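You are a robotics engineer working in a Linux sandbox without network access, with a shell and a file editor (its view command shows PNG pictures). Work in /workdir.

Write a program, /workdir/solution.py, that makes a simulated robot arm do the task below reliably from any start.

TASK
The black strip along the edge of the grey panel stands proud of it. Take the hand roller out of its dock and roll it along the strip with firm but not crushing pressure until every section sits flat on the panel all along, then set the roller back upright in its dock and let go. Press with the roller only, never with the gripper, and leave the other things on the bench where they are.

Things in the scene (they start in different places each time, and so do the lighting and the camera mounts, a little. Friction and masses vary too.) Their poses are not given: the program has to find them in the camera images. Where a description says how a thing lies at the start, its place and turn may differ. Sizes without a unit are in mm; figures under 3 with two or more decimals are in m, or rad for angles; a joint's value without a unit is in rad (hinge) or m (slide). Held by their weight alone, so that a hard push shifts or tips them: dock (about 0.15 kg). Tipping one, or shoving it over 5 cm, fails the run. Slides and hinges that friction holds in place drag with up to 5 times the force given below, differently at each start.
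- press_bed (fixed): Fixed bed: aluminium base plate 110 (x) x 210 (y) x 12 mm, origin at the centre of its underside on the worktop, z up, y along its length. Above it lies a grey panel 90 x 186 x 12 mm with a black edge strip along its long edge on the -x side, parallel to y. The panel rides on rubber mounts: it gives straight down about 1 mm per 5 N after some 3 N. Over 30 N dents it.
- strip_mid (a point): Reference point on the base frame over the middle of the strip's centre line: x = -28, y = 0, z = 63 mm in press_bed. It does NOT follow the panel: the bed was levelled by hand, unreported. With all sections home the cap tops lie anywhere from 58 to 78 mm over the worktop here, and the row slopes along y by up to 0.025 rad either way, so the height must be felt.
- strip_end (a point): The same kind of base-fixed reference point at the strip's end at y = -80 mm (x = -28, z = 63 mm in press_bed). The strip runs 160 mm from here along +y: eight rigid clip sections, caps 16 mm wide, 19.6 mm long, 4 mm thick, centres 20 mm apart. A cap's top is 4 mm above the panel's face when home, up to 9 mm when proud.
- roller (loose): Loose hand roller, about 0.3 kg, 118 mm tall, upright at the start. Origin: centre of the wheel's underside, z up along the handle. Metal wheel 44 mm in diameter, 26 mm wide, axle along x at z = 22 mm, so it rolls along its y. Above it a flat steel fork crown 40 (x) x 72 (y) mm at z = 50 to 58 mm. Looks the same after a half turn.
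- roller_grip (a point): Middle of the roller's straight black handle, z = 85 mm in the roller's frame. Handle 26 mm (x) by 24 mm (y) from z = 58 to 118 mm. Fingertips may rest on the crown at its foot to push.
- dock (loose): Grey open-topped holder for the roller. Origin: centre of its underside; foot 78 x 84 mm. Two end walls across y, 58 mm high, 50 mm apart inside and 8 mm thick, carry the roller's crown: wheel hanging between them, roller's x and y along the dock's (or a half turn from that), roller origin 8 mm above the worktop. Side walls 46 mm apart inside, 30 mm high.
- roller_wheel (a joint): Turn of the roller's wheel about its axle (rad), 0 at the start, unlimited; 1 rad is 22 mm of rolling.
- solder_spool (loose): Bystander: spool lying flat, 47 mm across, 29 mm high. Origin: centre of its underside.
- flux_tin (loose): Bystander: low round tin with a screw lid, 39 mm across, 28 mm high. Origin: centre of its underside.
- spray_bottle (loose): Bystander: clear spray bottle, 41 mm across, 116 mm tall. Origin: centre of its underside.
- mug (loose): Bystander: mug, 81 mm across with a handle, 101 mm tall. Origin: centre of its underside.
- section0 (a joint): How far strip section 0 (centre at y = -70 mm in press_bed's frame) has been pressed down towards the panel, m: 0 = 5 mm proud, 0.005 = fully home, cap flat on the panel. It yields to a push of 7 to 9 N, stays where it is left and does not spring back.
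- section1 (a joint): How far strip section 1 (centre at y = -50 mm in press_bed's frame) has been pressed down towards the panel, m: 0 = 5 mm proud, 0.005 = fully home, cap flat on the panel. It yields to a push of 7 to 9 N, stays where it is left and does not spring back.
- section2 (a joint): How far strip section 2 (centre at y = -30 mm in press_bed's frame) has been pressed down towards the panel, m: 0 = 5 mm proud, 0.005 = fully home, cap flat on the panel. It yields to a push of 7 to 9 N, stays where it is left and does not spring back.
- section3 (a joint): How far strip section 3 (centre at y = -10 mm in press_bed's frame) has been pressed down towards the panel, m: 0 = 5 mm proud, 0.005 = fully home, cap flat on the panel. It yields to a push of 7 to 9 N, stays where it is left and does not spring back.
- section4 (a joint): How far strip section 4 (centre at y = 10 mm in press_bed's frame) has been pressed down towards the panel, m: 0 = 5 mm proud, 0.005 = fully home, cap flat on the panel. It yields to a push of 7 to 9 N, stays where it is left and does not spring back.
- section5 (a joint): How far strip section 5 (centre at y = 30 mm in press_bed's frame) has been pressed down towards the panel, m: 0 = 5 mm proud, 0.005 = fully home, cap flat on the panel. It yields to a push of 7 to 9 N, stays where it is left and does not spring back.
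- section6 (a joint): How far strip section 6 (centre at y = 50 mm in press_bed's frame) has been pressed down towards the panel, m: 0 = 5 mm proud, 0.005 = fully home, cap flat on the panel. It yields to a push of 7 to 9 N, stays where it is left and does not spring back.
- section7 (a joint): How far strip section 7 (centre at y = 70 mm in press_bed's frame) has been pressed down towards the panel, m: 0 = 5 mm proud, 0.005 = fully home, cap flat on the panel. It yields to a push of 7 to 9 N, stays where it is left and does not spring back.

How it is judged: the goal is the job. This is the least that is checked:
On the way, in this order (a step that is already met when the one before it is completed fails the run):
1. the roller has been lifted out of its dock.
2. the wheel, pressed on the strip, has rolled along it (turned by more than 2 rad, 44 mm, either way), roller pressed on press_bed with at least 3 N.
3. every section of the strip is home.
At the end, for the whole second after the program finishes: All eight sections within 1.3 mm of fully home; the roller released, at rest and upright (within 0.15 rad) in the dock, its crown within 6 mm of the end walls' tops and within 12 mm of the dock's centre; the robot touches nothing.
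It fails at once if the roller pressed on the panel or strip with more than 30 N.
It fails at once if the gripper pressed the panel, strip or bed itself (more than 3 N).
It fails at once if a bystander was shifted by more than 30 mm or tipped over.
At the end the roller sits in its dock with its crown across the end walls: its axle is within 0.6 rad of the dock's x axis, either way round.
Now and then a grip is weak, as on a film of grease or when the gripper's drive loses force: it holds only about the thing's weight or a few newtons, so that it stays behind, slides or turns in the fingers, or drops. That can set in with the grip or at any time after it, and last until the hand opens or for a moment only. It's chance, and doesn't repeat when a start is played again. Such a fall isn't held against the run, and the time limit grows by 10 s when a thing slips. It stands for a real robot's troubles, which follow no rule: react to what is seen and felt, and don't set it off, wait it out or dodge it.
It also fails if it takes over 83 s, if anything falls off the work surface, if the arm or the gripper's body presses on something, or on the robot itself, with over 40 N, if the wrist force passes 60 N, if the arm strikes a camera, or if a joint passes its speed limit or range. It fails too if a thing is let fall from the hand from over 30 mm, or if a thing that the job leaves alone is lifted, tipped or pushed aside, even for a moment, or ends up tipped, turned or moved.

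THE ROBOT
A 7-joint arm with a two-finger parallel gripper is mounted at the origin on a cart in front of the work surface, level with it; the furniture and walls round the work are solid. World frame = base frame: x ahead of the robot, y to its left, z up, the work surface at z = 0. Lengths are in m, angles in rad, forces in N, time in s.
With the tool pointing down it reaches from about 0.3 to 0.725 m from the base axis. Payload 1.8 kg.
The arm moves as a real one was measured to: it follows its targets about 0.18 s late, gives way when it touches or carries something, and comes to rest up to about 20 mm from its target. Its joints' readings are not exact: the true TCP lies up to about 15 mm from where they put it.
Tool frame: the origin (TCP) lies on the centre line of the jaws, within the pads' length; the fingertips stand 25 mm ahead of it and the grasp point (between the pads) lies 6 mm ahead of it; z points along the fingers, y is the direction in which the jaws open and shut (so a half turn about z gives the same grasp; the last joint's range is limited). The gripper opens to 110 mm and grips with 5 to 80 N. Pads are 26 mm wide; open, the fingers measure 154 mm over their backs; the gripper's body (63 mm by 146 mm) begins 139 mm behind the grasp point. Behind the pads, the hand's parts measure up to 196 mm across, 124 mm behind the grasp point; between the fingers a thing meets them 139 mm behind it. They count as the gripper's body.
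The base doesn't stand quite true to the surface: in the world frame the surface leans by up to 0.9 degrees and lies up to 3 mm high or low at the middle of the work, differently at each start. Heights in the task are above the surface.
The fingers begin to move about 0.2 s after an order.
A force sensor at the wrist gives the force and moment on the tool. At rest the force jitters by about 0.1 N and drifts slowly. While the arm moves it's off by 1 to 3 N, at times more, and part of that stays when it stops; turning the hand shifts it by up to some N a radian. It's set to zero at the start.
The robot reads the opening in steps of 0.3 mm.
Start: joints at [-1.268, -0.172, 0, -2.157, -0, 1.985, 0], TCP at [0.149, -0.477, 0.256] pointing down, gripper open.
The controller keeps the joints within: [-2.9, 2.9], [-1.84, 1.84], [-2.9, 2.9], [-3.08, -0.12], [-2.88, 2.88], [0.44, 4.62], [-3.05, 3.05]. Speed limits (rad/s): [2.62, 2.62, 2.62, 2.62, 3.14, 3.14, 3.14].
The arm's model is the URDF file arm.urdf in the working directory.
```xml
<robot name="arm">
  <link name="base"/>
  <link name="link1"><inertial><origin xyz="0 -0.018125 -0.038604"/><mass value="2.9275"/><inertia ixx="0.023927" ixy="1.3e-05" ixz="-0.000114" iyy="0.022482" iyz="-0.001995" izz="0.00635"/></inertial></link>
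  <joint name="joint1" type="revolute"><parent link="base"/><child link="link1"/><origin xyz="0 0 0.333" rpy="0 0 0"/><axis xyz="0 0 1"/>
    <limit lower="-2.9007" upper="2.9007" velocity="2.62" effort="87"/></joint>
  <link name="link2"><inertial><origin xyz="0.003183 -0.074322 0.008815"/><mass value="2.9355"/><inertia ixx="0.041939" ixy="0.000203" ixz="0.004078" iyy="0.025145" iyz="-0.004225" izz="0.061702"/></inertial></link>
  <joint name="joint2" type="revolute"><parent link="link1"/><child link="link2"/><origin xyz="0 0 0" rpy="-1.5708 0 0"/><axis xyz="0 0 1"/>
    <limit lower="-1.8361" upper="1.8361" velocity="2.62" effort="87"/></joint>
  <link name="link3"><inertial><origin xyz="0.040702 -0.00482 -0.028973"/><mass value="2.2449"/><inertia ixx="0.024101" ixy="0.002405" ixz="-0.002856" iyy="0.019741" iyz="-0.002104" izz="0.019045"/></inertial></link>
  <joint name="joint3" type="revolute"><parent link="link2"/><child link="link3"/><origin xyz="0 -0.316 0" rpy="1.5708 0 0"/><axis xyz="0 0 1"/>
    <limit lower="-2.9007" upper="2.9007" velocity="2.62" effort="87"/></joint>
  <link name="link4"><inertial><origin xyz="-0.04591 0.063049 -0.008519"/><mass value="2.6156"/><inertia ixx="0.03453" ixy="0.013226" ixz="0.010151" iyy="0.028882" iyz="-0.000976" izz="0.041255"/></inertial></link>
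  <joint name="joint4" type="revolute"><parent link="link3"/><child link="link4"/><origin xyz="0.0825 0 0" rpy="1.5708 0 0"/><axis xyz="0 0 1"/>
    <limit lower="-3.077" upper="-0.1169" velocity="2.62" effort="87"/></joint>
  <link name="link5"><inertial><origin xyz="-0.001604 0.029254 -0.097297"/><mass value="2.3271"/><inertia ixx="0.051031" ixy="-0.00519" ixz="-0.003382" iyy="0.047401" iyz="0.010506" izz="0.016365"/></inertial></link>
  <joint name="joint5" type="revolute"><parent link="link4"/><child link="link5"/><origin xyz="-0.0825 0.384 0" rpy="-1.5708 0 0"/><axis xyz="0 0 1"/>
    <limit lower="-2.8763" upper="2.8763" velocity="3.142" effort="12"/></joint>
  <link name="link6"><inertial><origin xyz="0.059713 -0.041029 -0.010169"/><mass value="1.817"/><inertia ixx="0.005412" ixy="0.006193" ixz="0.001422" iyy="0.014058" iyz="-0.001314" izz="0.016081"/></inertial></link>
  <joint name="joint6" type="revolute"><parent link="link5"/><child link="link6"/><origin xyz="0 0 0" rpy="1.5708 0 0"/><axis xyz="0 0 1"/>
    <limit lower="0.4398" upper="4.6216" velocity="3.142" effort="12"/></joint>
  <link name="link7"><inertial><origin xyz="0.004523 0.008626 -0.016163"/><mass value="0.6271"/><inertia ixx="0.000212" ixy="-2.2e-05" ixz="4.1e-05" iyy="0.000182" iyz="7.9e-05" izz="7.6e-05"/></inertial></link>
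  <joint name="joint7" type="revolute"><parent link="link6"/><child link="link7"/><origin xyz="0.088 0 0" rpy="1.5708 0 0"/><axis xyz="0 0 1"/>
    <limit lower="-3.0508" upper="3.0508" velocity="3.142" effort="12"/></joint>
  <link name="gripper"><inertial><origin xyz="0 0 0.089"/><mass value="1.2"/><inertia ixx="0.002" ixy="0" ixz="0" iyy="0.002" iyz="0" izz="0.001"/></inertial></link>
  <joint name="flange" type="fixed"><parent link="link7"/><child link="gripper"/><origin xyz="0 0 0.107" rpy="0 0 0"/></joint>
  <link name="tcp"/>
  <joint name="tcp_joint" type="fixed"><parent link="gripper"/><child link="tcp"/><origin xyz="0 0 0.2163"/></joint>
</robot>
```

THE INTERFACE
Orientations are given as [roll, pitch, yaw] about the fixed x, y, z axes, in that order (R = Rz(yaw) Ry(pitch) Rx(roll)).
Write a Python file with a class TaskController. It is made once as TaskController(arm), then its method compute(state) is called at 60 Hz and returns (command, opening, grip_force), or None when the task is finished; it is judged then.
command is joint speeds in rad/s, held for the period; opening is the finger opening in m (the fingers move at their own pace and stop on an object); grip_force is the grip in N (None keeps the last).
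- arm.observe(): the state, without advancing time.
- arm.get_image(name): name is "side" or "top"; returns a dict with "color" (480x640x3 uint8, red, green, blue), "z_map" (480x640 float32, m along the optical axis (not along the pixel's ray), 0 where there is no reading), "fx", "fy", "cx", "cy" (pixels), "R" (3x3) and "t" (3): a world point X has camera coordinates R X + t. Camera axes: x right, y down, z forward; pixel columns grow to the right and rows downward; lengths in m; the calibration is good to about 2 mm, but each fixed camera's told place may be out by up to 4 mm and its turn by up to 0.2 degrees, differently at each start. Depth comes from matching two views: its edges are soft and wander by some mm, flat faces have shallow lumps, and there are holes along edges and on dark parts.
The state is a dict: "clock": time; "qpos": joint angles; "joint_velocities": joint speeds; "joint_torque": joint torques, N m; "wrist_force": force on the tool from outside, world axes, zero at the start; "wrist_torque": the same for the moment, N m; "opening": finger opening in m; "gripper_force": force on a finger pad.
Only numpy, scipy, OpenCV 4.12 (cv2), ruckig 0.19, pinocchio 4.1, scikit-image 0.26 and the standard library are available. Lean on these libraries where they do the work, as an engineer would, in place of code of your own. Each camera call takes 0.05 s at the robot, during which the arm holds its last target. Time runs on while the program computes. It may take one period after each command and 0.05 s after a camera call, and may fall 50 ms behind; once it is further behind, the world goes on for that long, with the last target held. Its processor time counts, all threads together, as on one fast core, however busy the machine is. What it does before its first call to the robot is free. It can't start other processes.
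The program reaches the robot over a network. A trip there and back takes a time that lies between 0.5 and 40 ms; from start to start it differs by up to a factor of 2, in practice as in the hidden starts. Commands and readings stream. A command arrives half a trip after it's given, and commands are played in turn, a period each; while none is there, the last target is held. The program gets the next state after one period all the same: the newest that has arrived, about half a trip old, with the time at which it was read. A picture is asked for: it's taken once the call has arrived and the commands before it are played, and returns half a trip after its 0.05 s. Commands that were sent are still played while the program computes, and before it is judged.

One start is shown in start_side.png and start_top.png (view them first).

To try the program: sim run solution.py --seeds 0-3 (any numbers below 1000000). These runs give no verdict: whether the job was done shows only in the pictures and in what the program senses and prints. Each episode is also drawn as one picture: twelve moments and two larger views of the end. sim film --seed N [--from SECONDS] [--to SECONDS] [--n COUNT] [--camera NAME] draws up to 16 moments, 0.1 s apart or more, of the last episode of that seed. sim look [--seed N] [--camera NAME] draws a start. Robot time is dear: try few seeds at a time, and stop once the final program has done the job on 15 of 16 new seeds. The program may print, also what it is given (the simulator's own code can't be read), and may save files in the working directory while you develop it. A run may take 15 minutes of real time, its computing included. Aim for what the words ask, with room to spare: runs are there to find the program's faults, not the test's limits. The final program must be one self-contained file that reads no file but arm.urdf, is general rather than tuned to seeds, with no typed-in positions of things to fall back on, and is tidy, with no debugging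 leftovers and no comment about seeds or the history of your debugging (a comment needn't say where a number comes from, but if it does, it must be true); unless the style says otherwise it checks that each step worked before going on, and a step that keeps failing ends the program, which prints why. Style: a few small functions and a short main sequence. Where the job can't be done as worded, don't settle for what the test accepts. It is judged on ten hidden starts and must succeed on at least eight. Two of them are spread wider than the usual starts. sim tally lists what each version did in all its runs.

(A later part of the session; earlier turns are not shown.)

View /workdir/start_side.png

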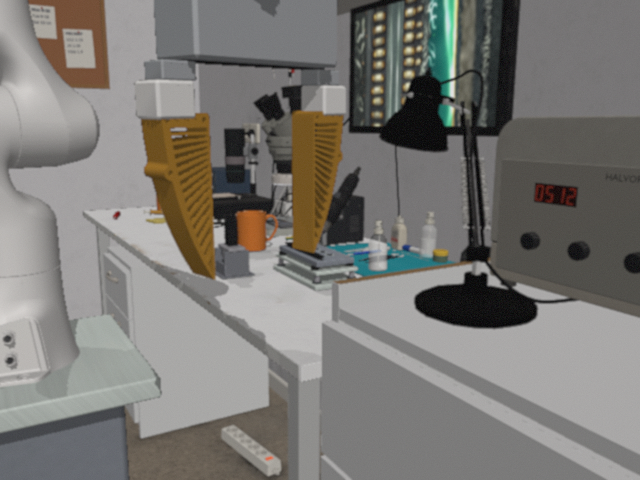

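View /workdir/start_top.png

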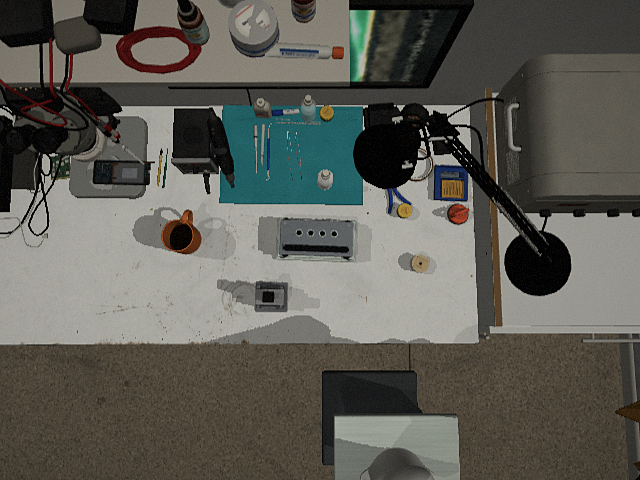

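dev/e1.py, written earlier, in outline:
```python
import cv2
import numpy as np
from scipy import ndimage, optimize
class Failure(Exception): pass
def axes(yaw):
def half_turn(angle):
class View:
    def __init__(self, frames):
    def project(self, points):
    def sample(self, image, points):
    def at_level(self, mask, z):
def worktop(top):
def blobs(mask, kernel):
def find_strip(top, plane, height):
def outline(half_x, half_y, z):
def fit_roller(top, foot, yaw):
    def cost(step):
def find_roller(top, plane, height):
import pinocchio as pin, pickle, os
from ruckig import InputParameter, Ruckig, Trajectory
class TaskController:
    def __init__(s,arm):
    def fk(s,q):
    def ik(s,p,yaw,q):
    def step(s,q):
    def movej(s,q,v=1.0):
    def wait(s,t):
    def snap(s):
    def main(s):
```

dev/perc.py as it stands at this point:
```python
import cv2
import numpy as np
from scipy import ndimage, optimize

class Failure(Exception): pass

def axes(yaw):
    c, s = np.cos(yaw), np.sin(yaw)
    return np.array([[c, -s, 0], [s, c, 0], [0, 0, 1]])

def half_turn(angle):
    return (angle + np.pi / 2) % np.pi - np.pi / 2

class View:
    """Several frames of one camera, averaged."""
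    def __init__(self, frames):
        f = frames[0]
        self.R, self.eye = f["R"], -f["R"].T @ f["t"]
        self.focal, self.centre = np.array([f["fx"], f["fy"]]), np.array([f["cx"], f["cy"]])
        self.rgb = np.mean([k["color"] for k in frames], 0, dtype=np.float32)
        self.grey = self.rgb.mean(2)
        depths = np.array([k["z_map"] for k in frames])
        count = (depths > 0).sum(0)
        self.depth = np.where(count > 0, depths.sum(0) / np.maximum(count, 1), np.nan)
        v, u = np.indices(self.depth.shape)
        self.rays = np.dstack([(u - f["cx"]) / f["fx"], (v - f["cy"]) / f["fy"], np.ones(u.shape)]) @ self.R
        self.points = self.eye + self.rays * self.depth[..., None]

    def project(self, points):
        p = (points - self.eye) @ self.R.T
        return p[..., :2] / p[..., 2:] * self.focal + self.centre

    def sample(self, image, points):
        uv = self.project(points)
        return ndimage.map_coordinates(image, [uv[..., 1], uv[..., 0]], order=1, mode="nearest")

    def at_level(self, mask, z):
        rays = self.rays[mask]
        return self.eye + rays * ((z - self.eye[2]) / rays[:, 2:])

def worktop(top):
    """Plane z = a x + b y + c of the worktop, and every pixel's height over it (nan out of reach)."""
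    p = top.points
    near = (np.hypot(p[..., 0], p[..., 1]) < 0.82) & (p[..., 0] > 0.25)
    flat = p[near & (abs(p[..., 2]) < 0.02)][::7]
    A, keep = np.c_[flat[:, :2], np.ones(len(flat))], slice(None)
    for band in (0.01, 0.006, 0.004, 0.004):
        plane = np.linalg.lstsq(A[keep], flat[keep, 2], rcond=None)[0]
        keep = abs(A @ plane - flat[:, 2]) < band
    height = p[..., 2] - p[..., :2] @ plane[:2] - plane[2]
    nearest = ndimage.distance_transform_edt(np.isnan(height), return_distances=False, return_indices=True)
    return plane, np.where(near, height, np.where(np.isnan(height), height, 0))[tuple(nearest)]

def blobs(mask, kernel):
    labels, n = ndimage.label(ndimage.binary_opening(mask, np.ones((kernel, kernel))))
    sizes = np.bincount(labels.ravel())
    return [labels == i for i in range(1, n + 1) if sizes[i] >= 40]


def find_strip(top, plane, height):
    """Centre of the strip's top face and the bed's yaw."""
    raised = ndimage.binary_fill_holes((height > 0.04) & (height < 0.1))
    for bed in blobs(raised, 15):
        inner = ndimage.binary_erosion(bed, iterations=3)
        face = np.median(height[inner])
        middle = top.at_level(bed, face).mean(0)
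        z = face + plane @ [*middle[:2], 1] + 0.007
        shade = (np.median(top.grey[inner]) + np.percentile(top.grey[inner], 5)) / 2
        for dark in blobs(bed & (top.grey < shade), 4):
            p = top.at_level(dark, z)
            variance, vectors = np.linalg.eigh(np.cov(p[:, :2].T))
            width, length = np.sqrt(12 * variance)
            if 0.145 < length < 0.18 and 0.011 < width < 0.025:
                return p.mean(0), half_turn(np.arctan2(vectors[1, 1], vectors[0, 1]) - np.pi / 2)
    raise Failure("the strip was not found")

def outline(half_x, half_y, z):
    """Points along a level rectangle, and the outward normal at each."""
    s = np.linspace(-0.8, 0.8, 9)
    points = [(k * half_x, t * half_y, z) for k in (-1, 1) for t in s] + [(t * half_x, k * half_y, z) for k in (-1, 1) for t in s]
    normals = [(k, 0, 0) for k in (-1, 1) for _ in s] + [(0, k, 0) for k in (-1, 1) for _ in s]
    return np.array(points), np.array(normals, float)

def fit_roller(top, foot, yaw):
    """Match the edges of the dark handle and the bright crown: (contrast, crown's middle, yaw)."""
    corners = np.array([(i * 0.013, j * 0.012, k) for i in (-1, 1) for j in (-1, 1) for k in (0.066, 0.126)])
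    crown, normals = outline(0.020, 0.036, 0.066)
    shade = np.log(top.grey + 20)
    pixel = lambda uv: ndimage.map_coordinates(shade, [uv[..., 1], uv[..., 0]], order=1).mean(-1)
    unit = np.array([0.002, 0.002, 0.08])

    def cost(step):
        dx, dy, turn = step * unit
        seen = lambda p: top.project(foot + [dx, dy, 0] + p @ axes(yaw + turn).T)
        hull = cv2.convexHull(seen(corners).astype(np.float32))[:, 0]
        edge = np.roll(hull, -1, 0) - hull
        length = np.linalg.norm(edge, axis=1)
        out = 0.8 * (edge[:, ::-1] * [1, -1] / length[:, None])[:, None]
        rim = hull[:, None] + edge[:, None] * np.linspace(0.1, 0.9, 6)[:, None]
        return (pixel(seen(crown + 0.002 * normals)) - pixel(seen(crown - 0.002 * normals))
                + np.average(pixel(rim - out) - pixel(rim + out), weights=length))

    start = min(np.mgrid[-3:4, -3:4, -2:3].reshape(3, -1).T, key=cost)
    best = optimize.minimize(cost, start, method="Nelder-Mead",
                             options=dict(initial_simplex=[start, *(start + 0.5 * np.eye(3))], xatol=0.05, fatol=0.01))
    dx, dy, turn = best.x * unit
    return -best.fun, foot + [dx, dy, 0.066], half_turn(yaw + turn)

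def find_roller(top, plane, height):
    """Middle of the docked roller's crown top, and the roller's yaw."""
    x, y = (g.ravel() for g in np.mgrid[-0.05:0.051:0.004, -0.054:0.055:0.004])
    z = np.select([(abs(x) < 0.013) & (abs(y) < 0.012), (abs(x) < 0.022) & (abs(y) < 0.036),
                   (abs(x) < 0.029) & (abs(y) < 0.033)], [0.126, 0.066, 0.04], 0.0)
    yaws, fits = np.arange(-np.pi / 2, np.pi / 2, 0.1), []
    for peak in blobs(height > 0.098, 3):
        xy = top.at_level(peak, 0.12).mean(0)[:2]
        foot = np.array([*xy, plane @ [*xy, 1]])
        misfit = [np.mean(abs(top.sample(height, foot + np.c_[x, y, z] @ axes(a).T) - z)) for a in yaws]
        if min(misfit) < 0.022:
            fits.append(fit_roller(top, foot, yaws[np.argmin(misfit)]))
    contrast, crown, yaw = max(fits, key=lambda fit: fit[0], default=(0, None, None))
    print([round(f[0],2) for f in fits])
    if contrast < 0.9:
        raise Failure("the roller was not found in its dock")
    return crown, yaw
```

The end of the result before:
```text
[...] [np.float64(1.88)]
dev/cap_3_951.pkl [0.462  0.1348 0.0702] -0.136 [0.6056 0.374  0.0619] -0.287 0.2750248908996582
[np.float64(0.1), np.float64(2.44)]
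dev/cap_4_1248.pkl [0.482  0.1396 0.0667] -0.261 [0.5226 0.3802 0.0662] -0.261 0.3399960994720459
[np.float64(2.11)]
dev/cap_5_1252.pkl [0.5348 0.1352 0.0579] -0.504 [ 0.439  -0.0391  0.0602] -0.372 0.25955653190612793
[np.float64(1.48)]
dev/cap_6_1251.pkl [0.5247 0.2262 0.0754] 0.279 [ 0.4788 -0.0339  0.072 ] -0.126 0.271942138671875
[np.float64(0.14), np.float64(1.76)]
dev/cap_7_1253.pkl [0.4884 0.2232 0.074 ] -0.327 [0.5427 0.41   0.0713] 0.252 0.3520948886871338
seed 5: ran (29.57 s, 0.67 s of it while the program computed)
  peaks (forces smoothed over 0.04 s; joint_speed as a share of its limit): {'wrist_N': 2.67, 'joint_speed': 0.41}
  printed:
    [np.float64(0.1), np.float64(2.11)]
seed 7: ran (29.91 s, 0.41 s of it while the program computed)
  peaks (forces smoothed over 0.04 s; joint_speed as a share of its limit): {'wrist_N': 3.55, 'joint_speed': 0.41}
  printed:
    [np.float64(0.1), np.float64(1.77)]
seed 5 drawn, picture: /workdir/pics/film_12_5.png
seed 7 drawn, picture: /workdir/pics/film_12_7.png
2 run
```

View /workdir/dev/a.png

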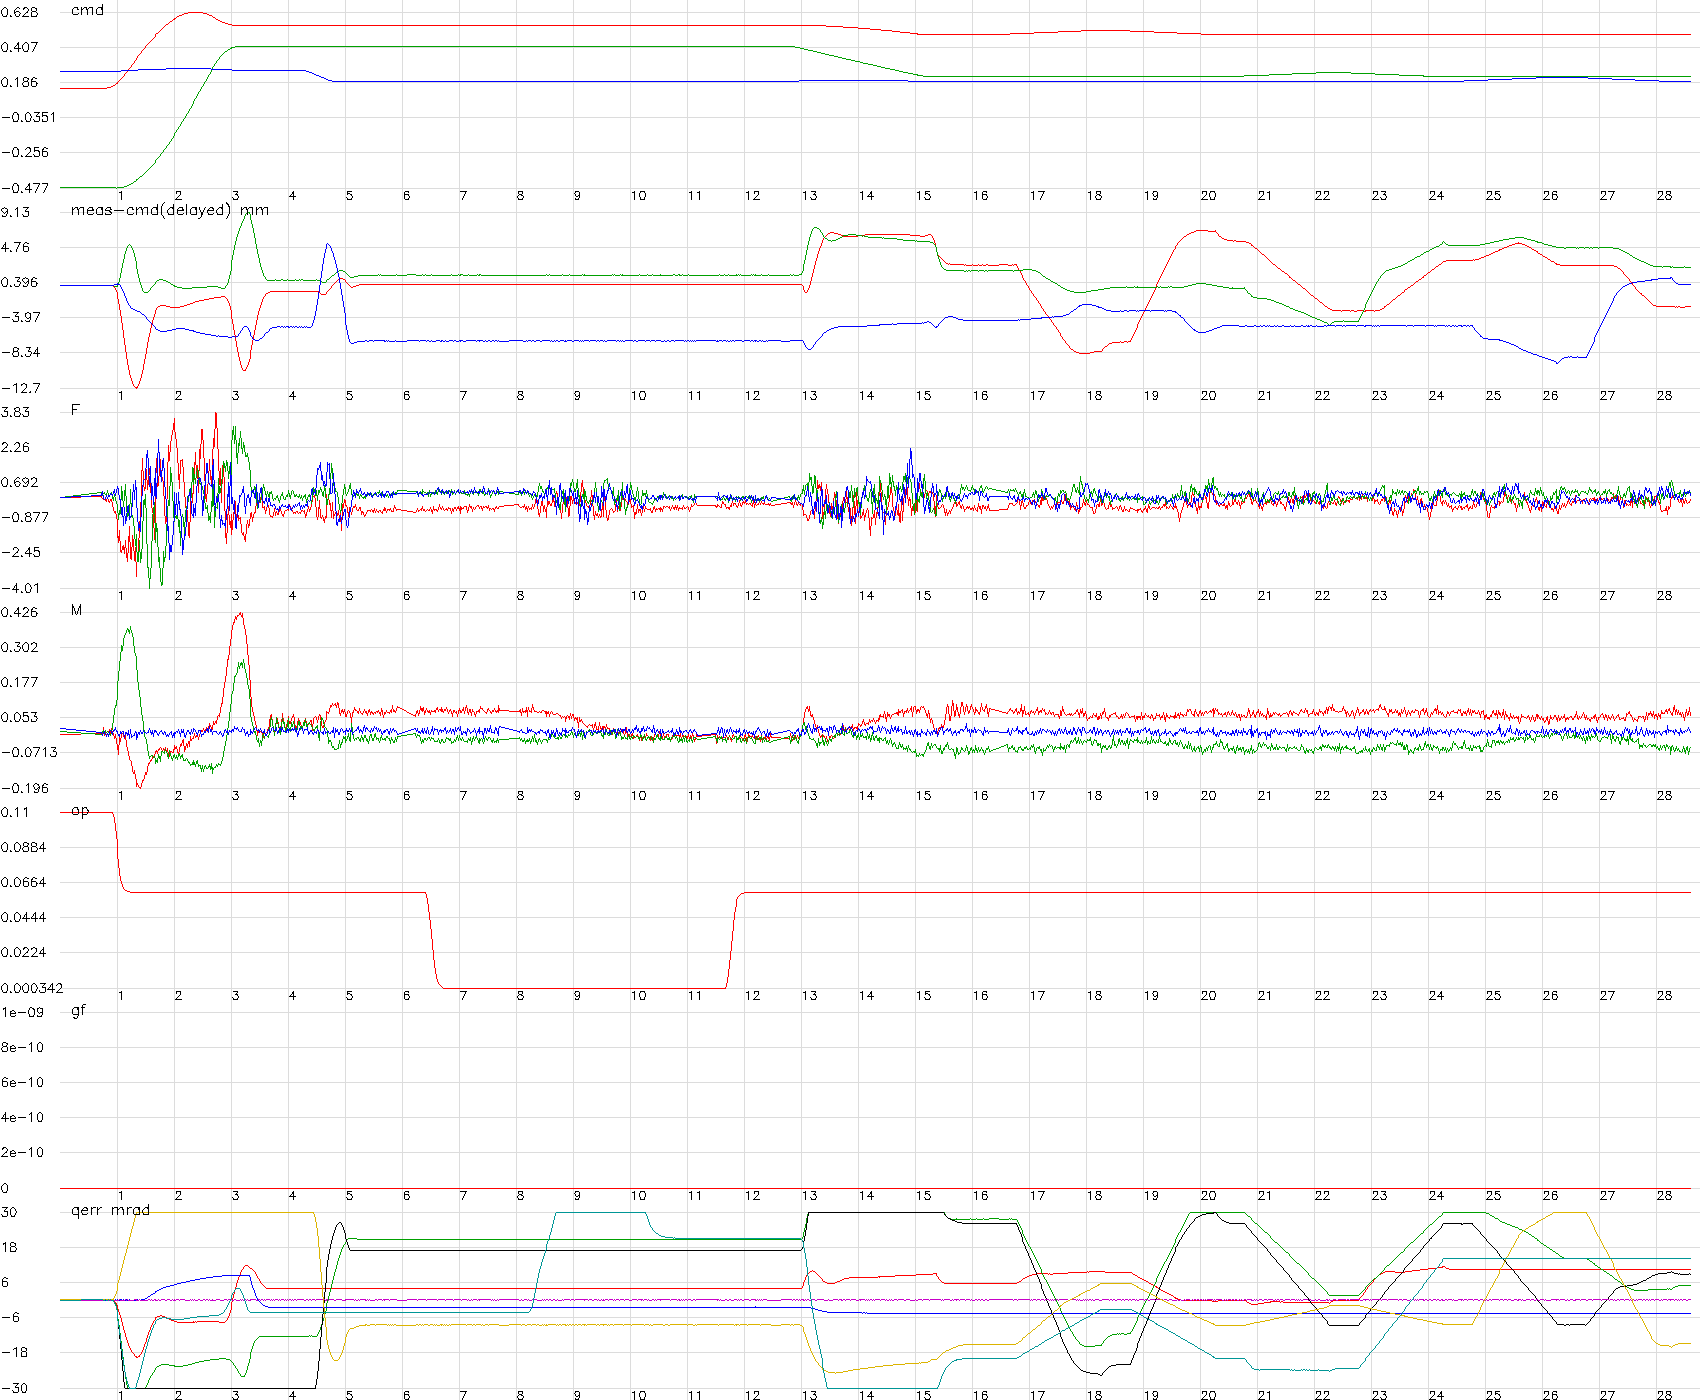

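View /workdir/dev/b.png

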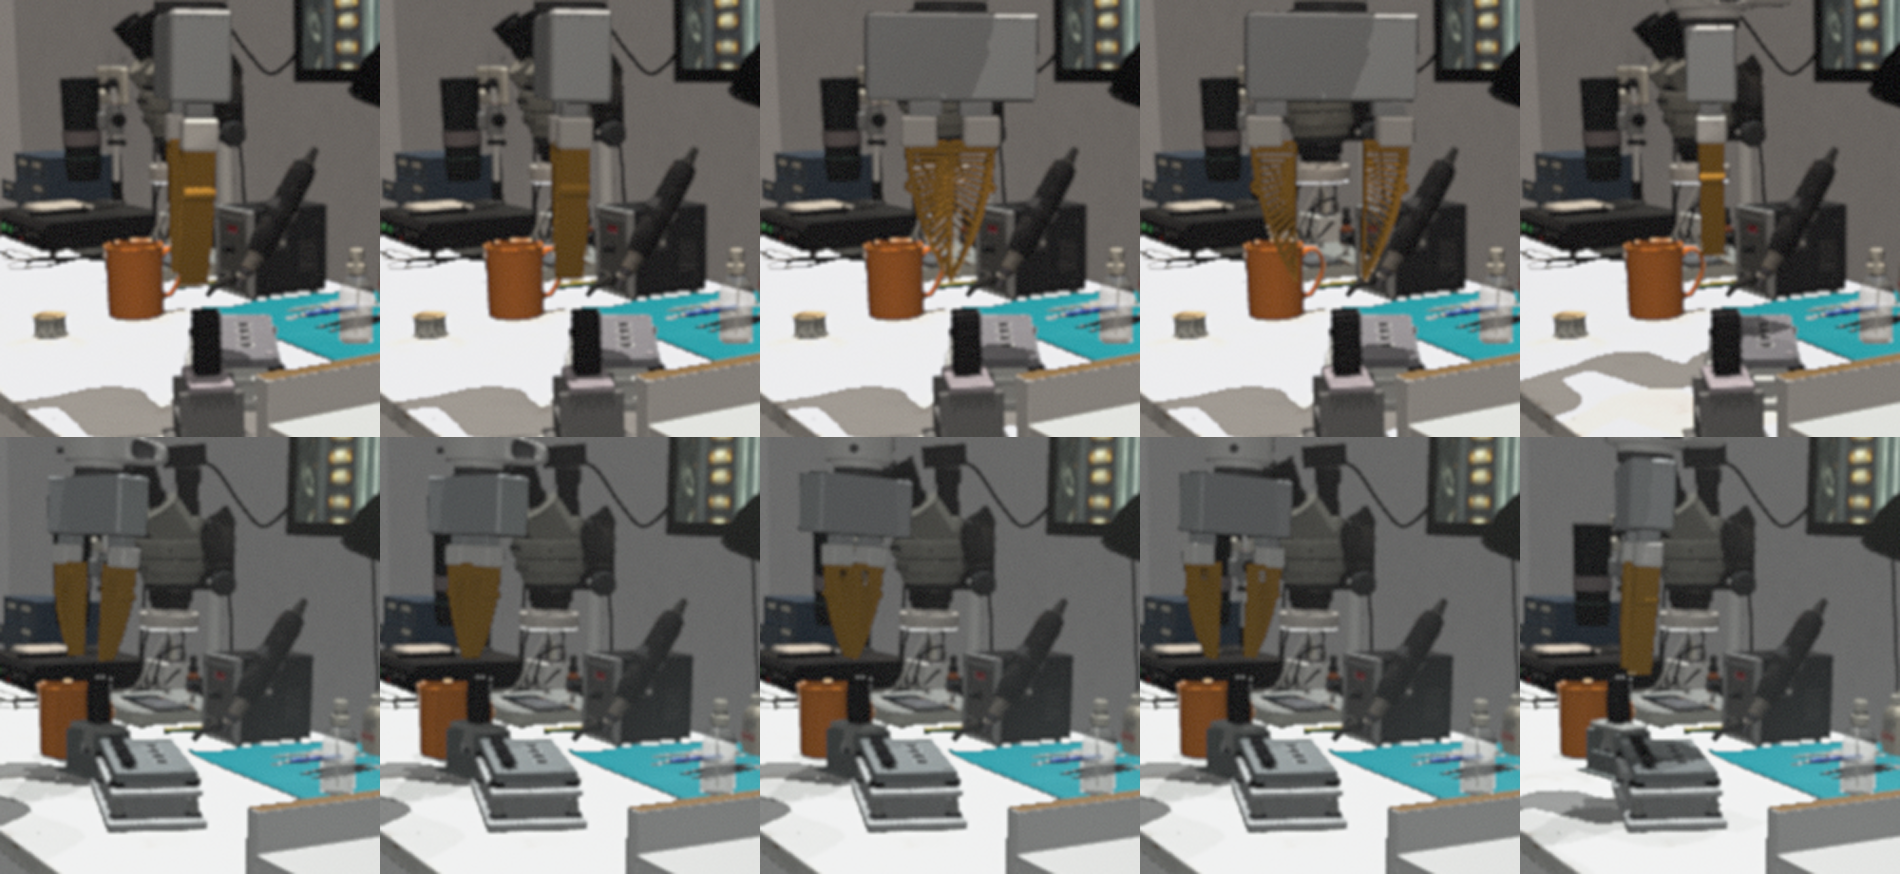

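```bash
cd /workdir; cat > dev/t3.py <<'E'
from e1 import *
import glob
class A:
    def observe(s): return dict(qpos=np.zeros(7))
T=TaskController(A())
a=[];b=[]
for tag in ('0.44','0.54'):
  D=pickle.load(open(f'dev/e1_{tag}.pkl','rb'))
  for k in (1,2,5):
    p=pickle.load(open(f'dev/e1p_{tag}_{k}.pkl','rb'));top=View(p['top']);side=View(p['side']);M=T.fk(p['q'])
    a.append(cv2.resize(top.rgb[130:400,150:500,::-1].astype(np.uint8),None,fx=1.7,fy=1.7,interpolation=cv2.INTER_CUBIC))
    P=side.points.reshape(-1,3);C=side.rgb.reshape(-1,3)[:,::-1];ok=np.isfinite(P[:,0]);P=P[ok];C=C[ok]
    L=(P-M.translation)@M.rotation
    row=[]
    for lo,hi in ((-.19,-.14),(-.09,-.02),(.07,.11)):
        im=np.full((300,300,3),255,np.uint8);m=(L[:,2]>lo)&(L[:,2]<hi)&(abs(L[:,:2])<.1).all(1)
        for g in range(-100,100,10): cv2.line(im,(int(150+g*1.5),0),(int(150+g*1.5),300),(230 if g else 150,)*3);cv2.line(im,(0,int(150+g*1.5)),(300,int(150+g*1.5)),(230 if g else 150,)*3)
        for l,c in zip(L[m],C[m]): cv2.circle(im,(int(150+l[0]*1500),int(150+l[1]*1500)),1,tuple(map(float,c)),-1)
        if lo<-.15: cv2.rectangle(im,(150-47,150-110),(150+47,150+110),(0,0,255))
        if lo>0:
            r=(D['r']-M.translation)@M.rotation;cv2.rectangle(im,(int(150+r[0]*1500-19),int(150+r[1]*1500-18)),(int(150+r[0]*1500+19),int(150+r[1]*1500+18)),(0,0,255))
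        row.append(im)
    b.append(np.hstack(row))
cv2.imwrite('dev/a.png',np.vstack([np.hstack(a[:3]),np.hstack(a[3:])]))
cv2.imwrite('dev/b.png',np.hstack([np.vstack(b[:3]),np.vstack(b[3:])]))
E
python dev/t3.py
```

View /workdir/dev/a.png

View /workdir/dev/b.png

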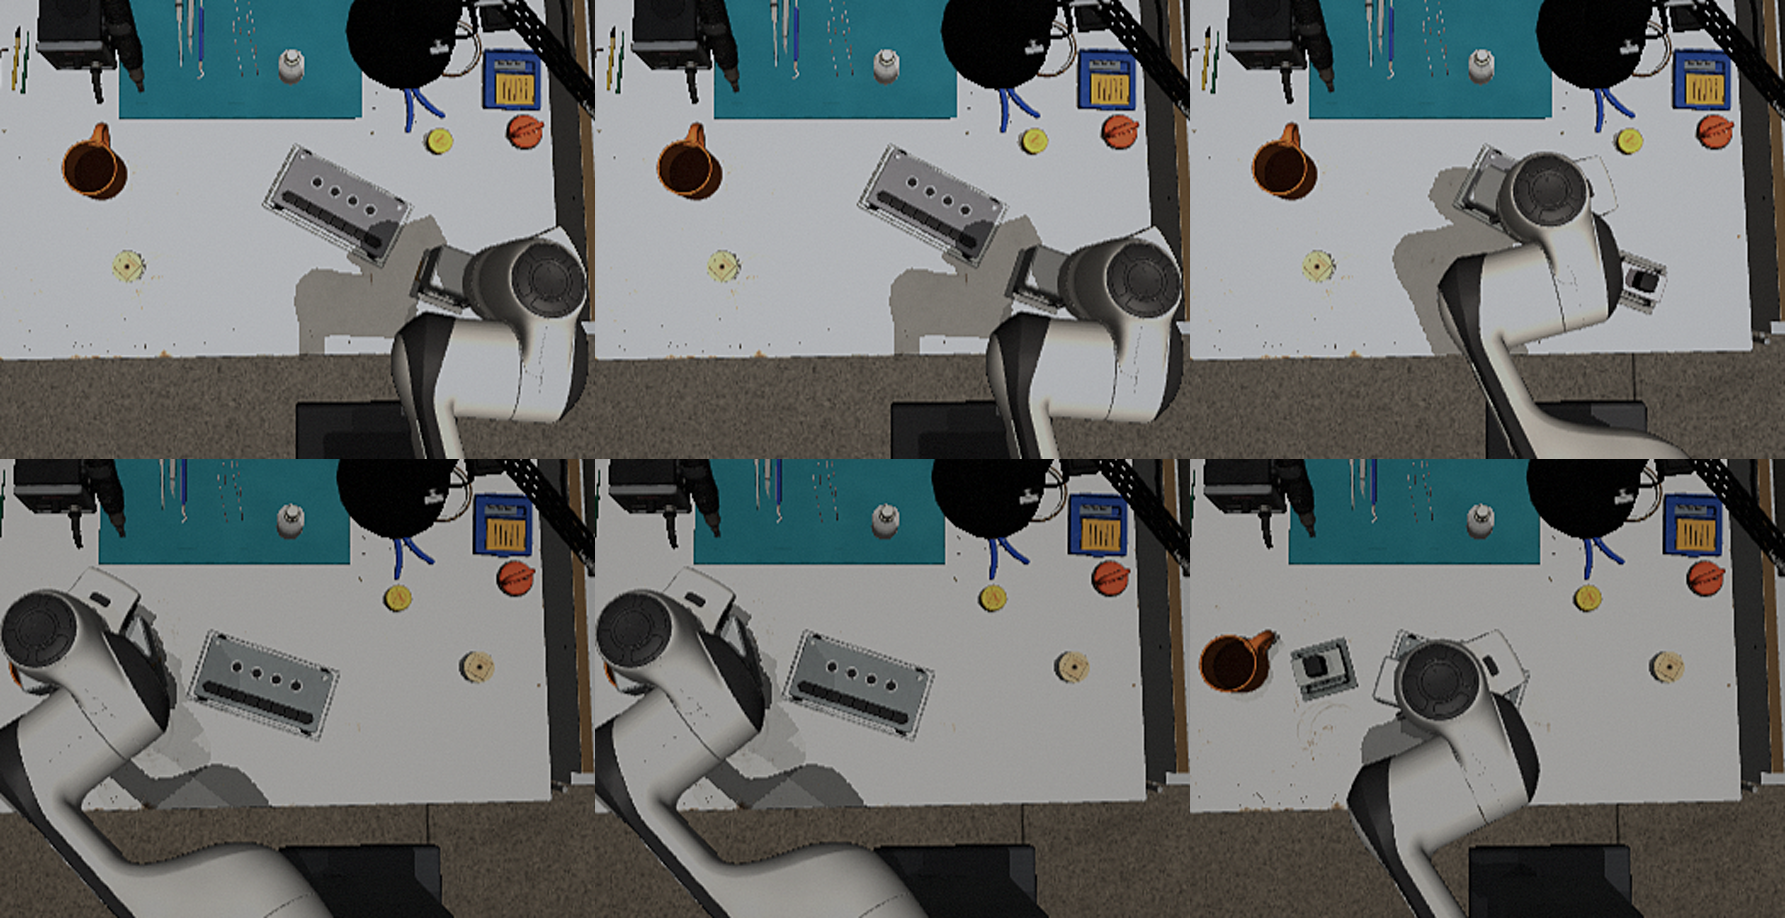

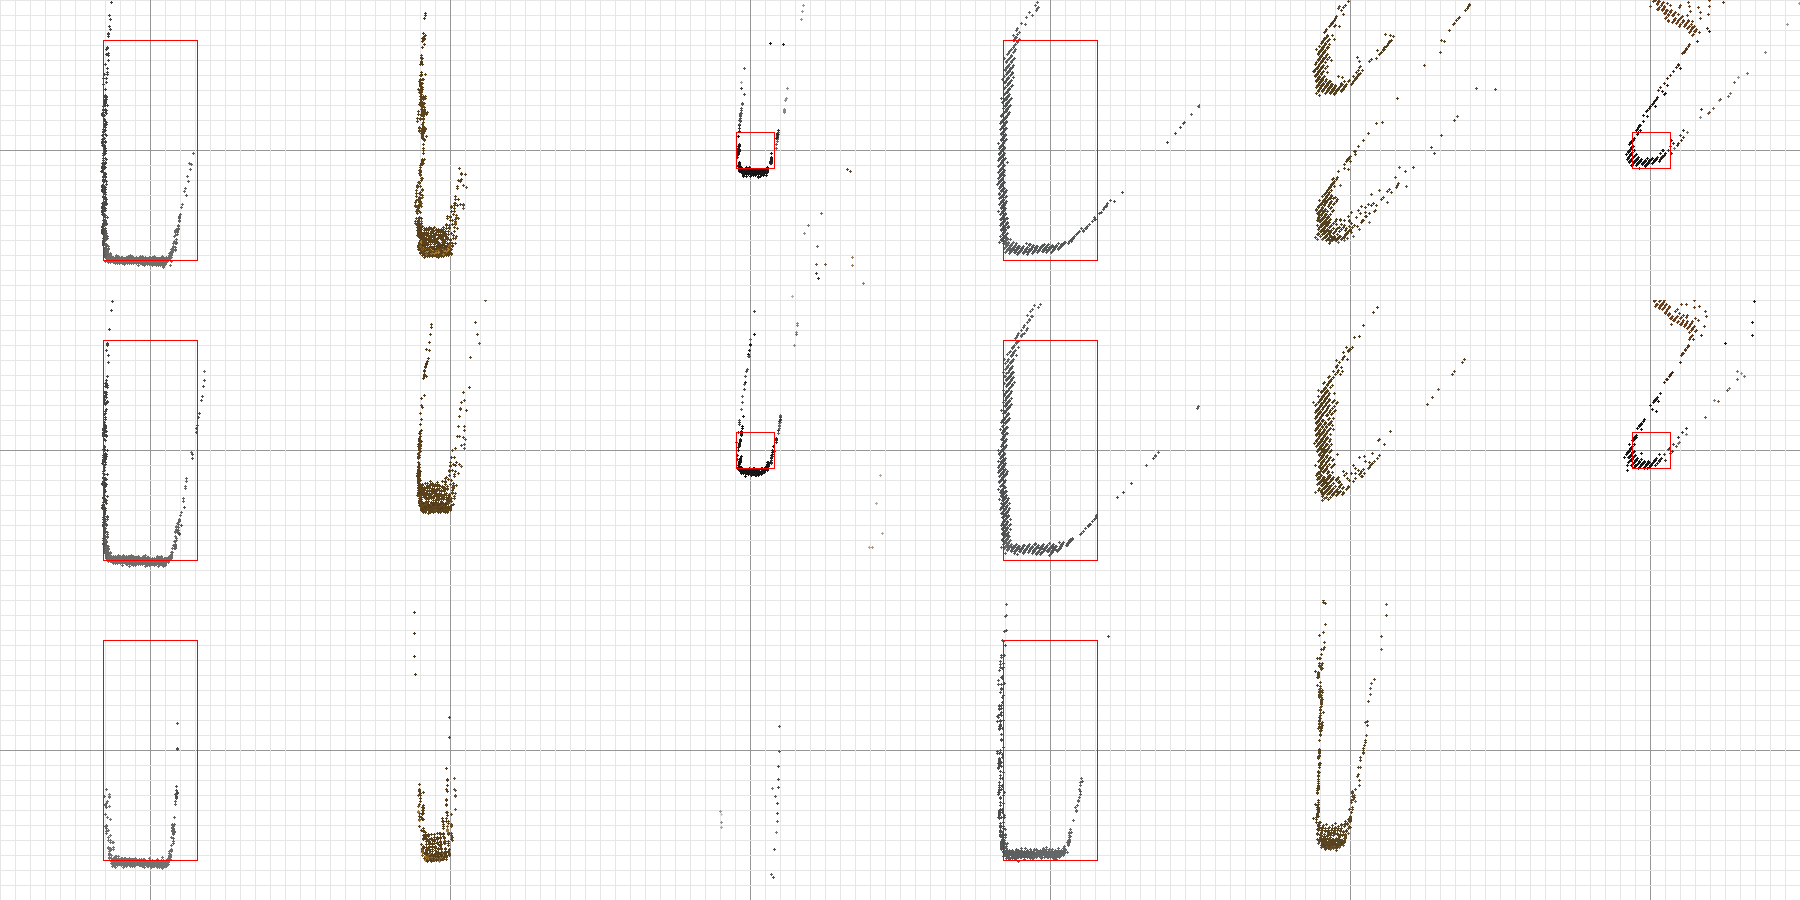

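```bash
cd /workdir; sed -i 's/for k in (1,2,5):/for k in (0,3,4):/' dev/t3.py; cat >> dev/t3.py <<'E'
p=pickle.load(open('dev/e1p_0.44_4.pkl','rb'));side=View(p['side'])
for tag in ('0.44','0.54'):
  for k in (1,):
    p=pickle.load(open(f'dev/e1p_{tag}_{k}.pkl','rb'));side=View(p['side']);M=T.fk(p['q'])
    hsv=cv2.cvtColor(side.rgb.astype(np.uint8),cv2.COLOR_RGB2HSV)
    u,v=side.project(M.translation-[0,0,.03]).astype(int);print(hsv[v,u-18:u+12].T)
    print(hsv[235,265],hsv[230,235])
E
python dev/t3.py
```

View /workdir/dev/b.png

```text
[[105 100 110 165   6   9  12  13  16  18  18  17  17  16  16  17  16  16
   15  15  16  16  24  36  37  34  25  20  15  21]
 [  2   3   3   2  46 118 172 151 116 116 120 112 116 112 114 113 112  93
   73  54  45  41  45  61  78  73  45  27  20  39]
 [229 235 236 229 210 179 150 118 101  97  98  98  97  98  98  97 100 107
  116 123 131 130 118 104  88  73  63  56  50  46]]
[ 12 192 126] [120   1 239]
[[ 18  17  17  14  13  14  16  14  14   8   6  30   0  15  15  12  14  18
   19  19  19  19  19  19  19  17  18  10  23  12]
 [ 59  92  99  77  69  59  58  57  50  32  22   4   9   9   9  22  75 141
  170 165 160 161 163 169 150 103  45  12  16  20]
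 [ 52  58  59  56  59  65  66  67  66  63  57  57  56  55  56  59  71  83
   84  85  83  81  83  83  80  74  68  64  65  65]]
[36 13 96] [ 13 186 107]
```

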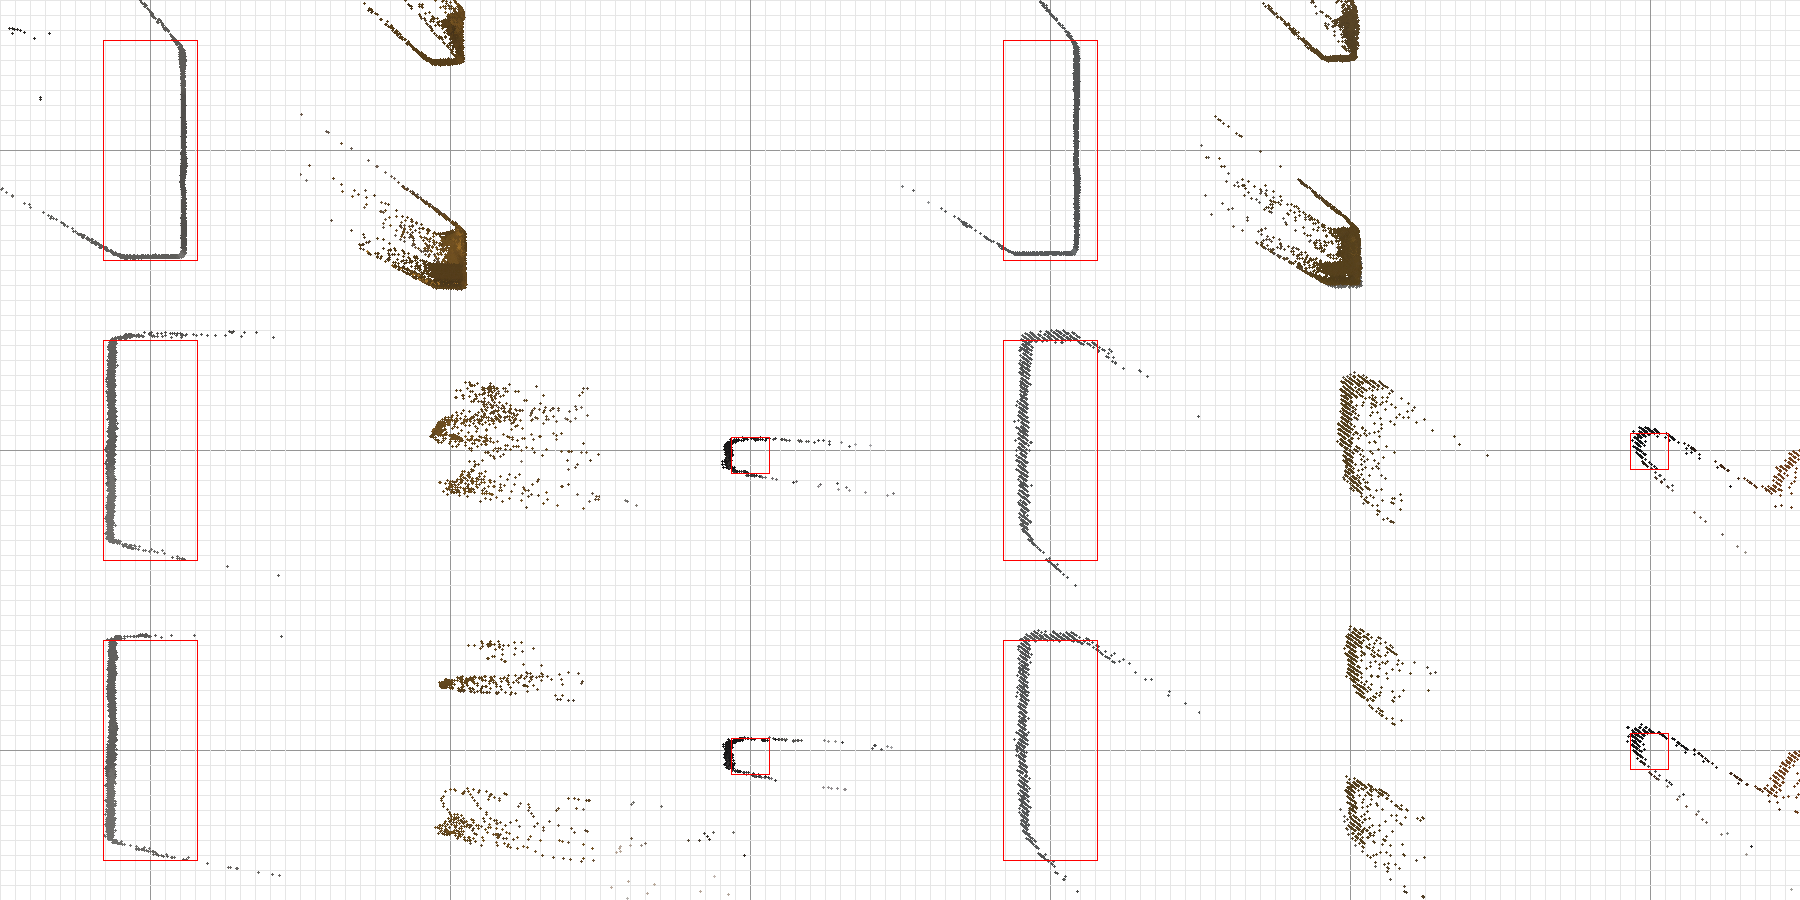

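```bash
cd /workdir; python - <<'E'
s=open('dev/perc.py').read()
s=s.replace("    print([round(f[0],2) for f in fits])\n","")
s=s.replace("import cv2\nimport numpy as np\nfrom scipy import ndimage, optimize\n","""from collections import deque

import cv2
import numpy as np
import pinocchio as pin
from ruckig import InputParameter, Ruckig, Synchronization, Trajectory
from scipy import ndimage, optimize

DT = 1 / 60
DOWN = np.diag([1.0, -1.0, -1.0])
UP = np.array([0.0, 0.0, 1.0])
TIP = 0.025
GRIP = 60.0
PRESS = 18.0
""")
s+='''

def across(view, centre):
    """Level unit vectors towards a point and square to that, and each pixel's (sideways, upward) offset from it."""
    ahead = (centre - view.eye) * [1, 1, 0]
    distance = np.linalg.norm(ahead)
    ahead /= distance
    left = np.cross(UP, ahead)
    hit = view.eye - centre + view.rays * (distance / (view.rays @ ahead))[..., None]
    return ahead, left, hit @ left, hit[..., 2]

def box_range(view, centre, R, half, ahead):
    """How much farther along `ahead` a box's faces are seen than expected."""
    shift = 0.0
    for _ in range(3):
        middle = centre + shift * ahead
        u, v = view.project(middle).astype(int)
        window = np.s_[max(v - 40, 0):v + 40, max(u - 60, 0):u + 60]
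        eye, rays = (view.eye - middle) @ R, view.rays[window] @ R
        enter = ((-np.sign(rays) * half - eye) / rays).max(-1)
        leave = ((np.sign(rays) * half - eye) / rays).min(-1)
        inner = ndimage.binary_erosion(enter < leave, iterations=3)
        error = ((view.depth[window] - enter) * (view.rays[window] @ ahead))[inner]
        error = error[abs(error) < 0.03]
        if len(error) < 12:
            return None
        shift += np.median(error)
    return shift

def hand_offset(side, pose):
    """Level offset of the fingers, as the side camera sees them, from where the joints put them."""
    centre = pose.act(np.array([0, 0, -0.035]))
    ahead, left, sideways, upward = across(side, centre)
    hue, saturation, _ = cv2.split(cv2.cvtColor(side.rgb, cv2.COLOR_RGB2HSV))
    near = ndimage.binary_dilation(abs((side.points - centre) @ ahead) < 0.07, iterations=2)
    fingers = near & (abs(sideways) < 0.07) & (abs(upward) < 0.025) & (abs(hue - 38) < 14) & (saturation > 0.4)
    if fingers.sum() < 80:
        return None
    shift = left * np.percentile(sideways[fingers], [5, 15, 85, 95]).mean()
    farther = box_range(side, pose.act(np.array([0, 0, -0.168])) + shift, pose.rotation, [0.0245, 0.073, 0.028], ahead)
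    return None if farther is None else shift + farther * ahead

def handle_offset(side, crown, yaw):
    """Level offset of the docked roller's handle, as the side camera sees it, from where the top camera does."""
    centre = crown + 0.037 * UP
    ahead, left, sideways, upward = across(side, centre)
    near = ndimage.binary_dilation(abs((side.points - centre) @ ahead) < 0.035)
    handle = near & (abs(sideways) < 0.035) & (abs(upward) < 0.014)
    if handle.sum() < 50:
        return None
    handle &= side.grey < np.percentile(side.grey[handle], 30) + 15
    shift = left * sideways[handle].mean()
    farther = box_range(side, centre + shift, axes(yaw), [0.013, 0.012, 0.023], ahead)
    return None if farther is None else shift + farther * ahead
'''
open('dev/perc2.py','w').write(s)
E
cat > dev/t4.py <<'E'
from perc2 import *
from e1 import TaskController as TC
import pickle,glob
class A:
    def observe(s): return dict(qpos=np.zeros(7))
T=TC(A());np.set_printoptions(precision=1,suppress=True)
mm=lambda v: None if v is None else v*1e3
for tag in ('0.44','0.54'):
  D=pickle.load(open(f'dev/e1_{tag}.pkl','rb'))
  for k in range(1,6):
    p=pickle.load(open(f'dev/e1p_{tag}_{k}.pkl','rb'));side=View(p['side']);M=T.fk(p['q'])
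    print(tag,k,mm(hand_offset(side,M)),mm(handle_offset(side,D['r'],D['ry'])))
for f in sorted(glob.glob('dev/cap_*')):
    d=pickle.load(open(f,'rb'));top=View(d['top']); pl,h=worktop(top)
    print(mm(handle_offset(View(d['side']),*find_roller(top,pl,h))))
E
python dev/t4.py
```

```text
0.44 1 [-7.4  2.5  0. ] [-1.5 -2.3  0. ]
0.44 2 [-8.5  2.7  0. ] [-1.3 -1.9  0. ]
0.44 3 [-8.1  2.   0. ] [-1.3 -1.9  0. ]
0.44 4 [-5.4  1.   0. ] [-1.1 -1.8  0. ]
0.44 5 [-10.7   3.    0. ] [-0.8 -1.4  0. ]
0.54 1 [-9.5  8.5  0. ] [-3.7  5.8  0. ]
0.54 2 [-9.8 12.   0. ] [-4.   4.6  0. ]
0.54 3 [-13.    5.1   0. ] [-3.1  6.7  0. ]
0.54 4 [-14.    4.1   0. ] [-3.6  5.6  0. ]
0.54 5 [-9.2  7.4  0. ] [-3.1  6.5  0. ]
[-2.4  2.1  0. ]
[-4.6  3.9  0. ]
[ 9.8 -7.   0. ]
[4.1 8.5 0. ]
[ 2.7 -2.7  0. ]
[-1.4 -1.9  0. ]
[ 4.2  2.  -0. ]
[-3.8  5.8  0. ]
```

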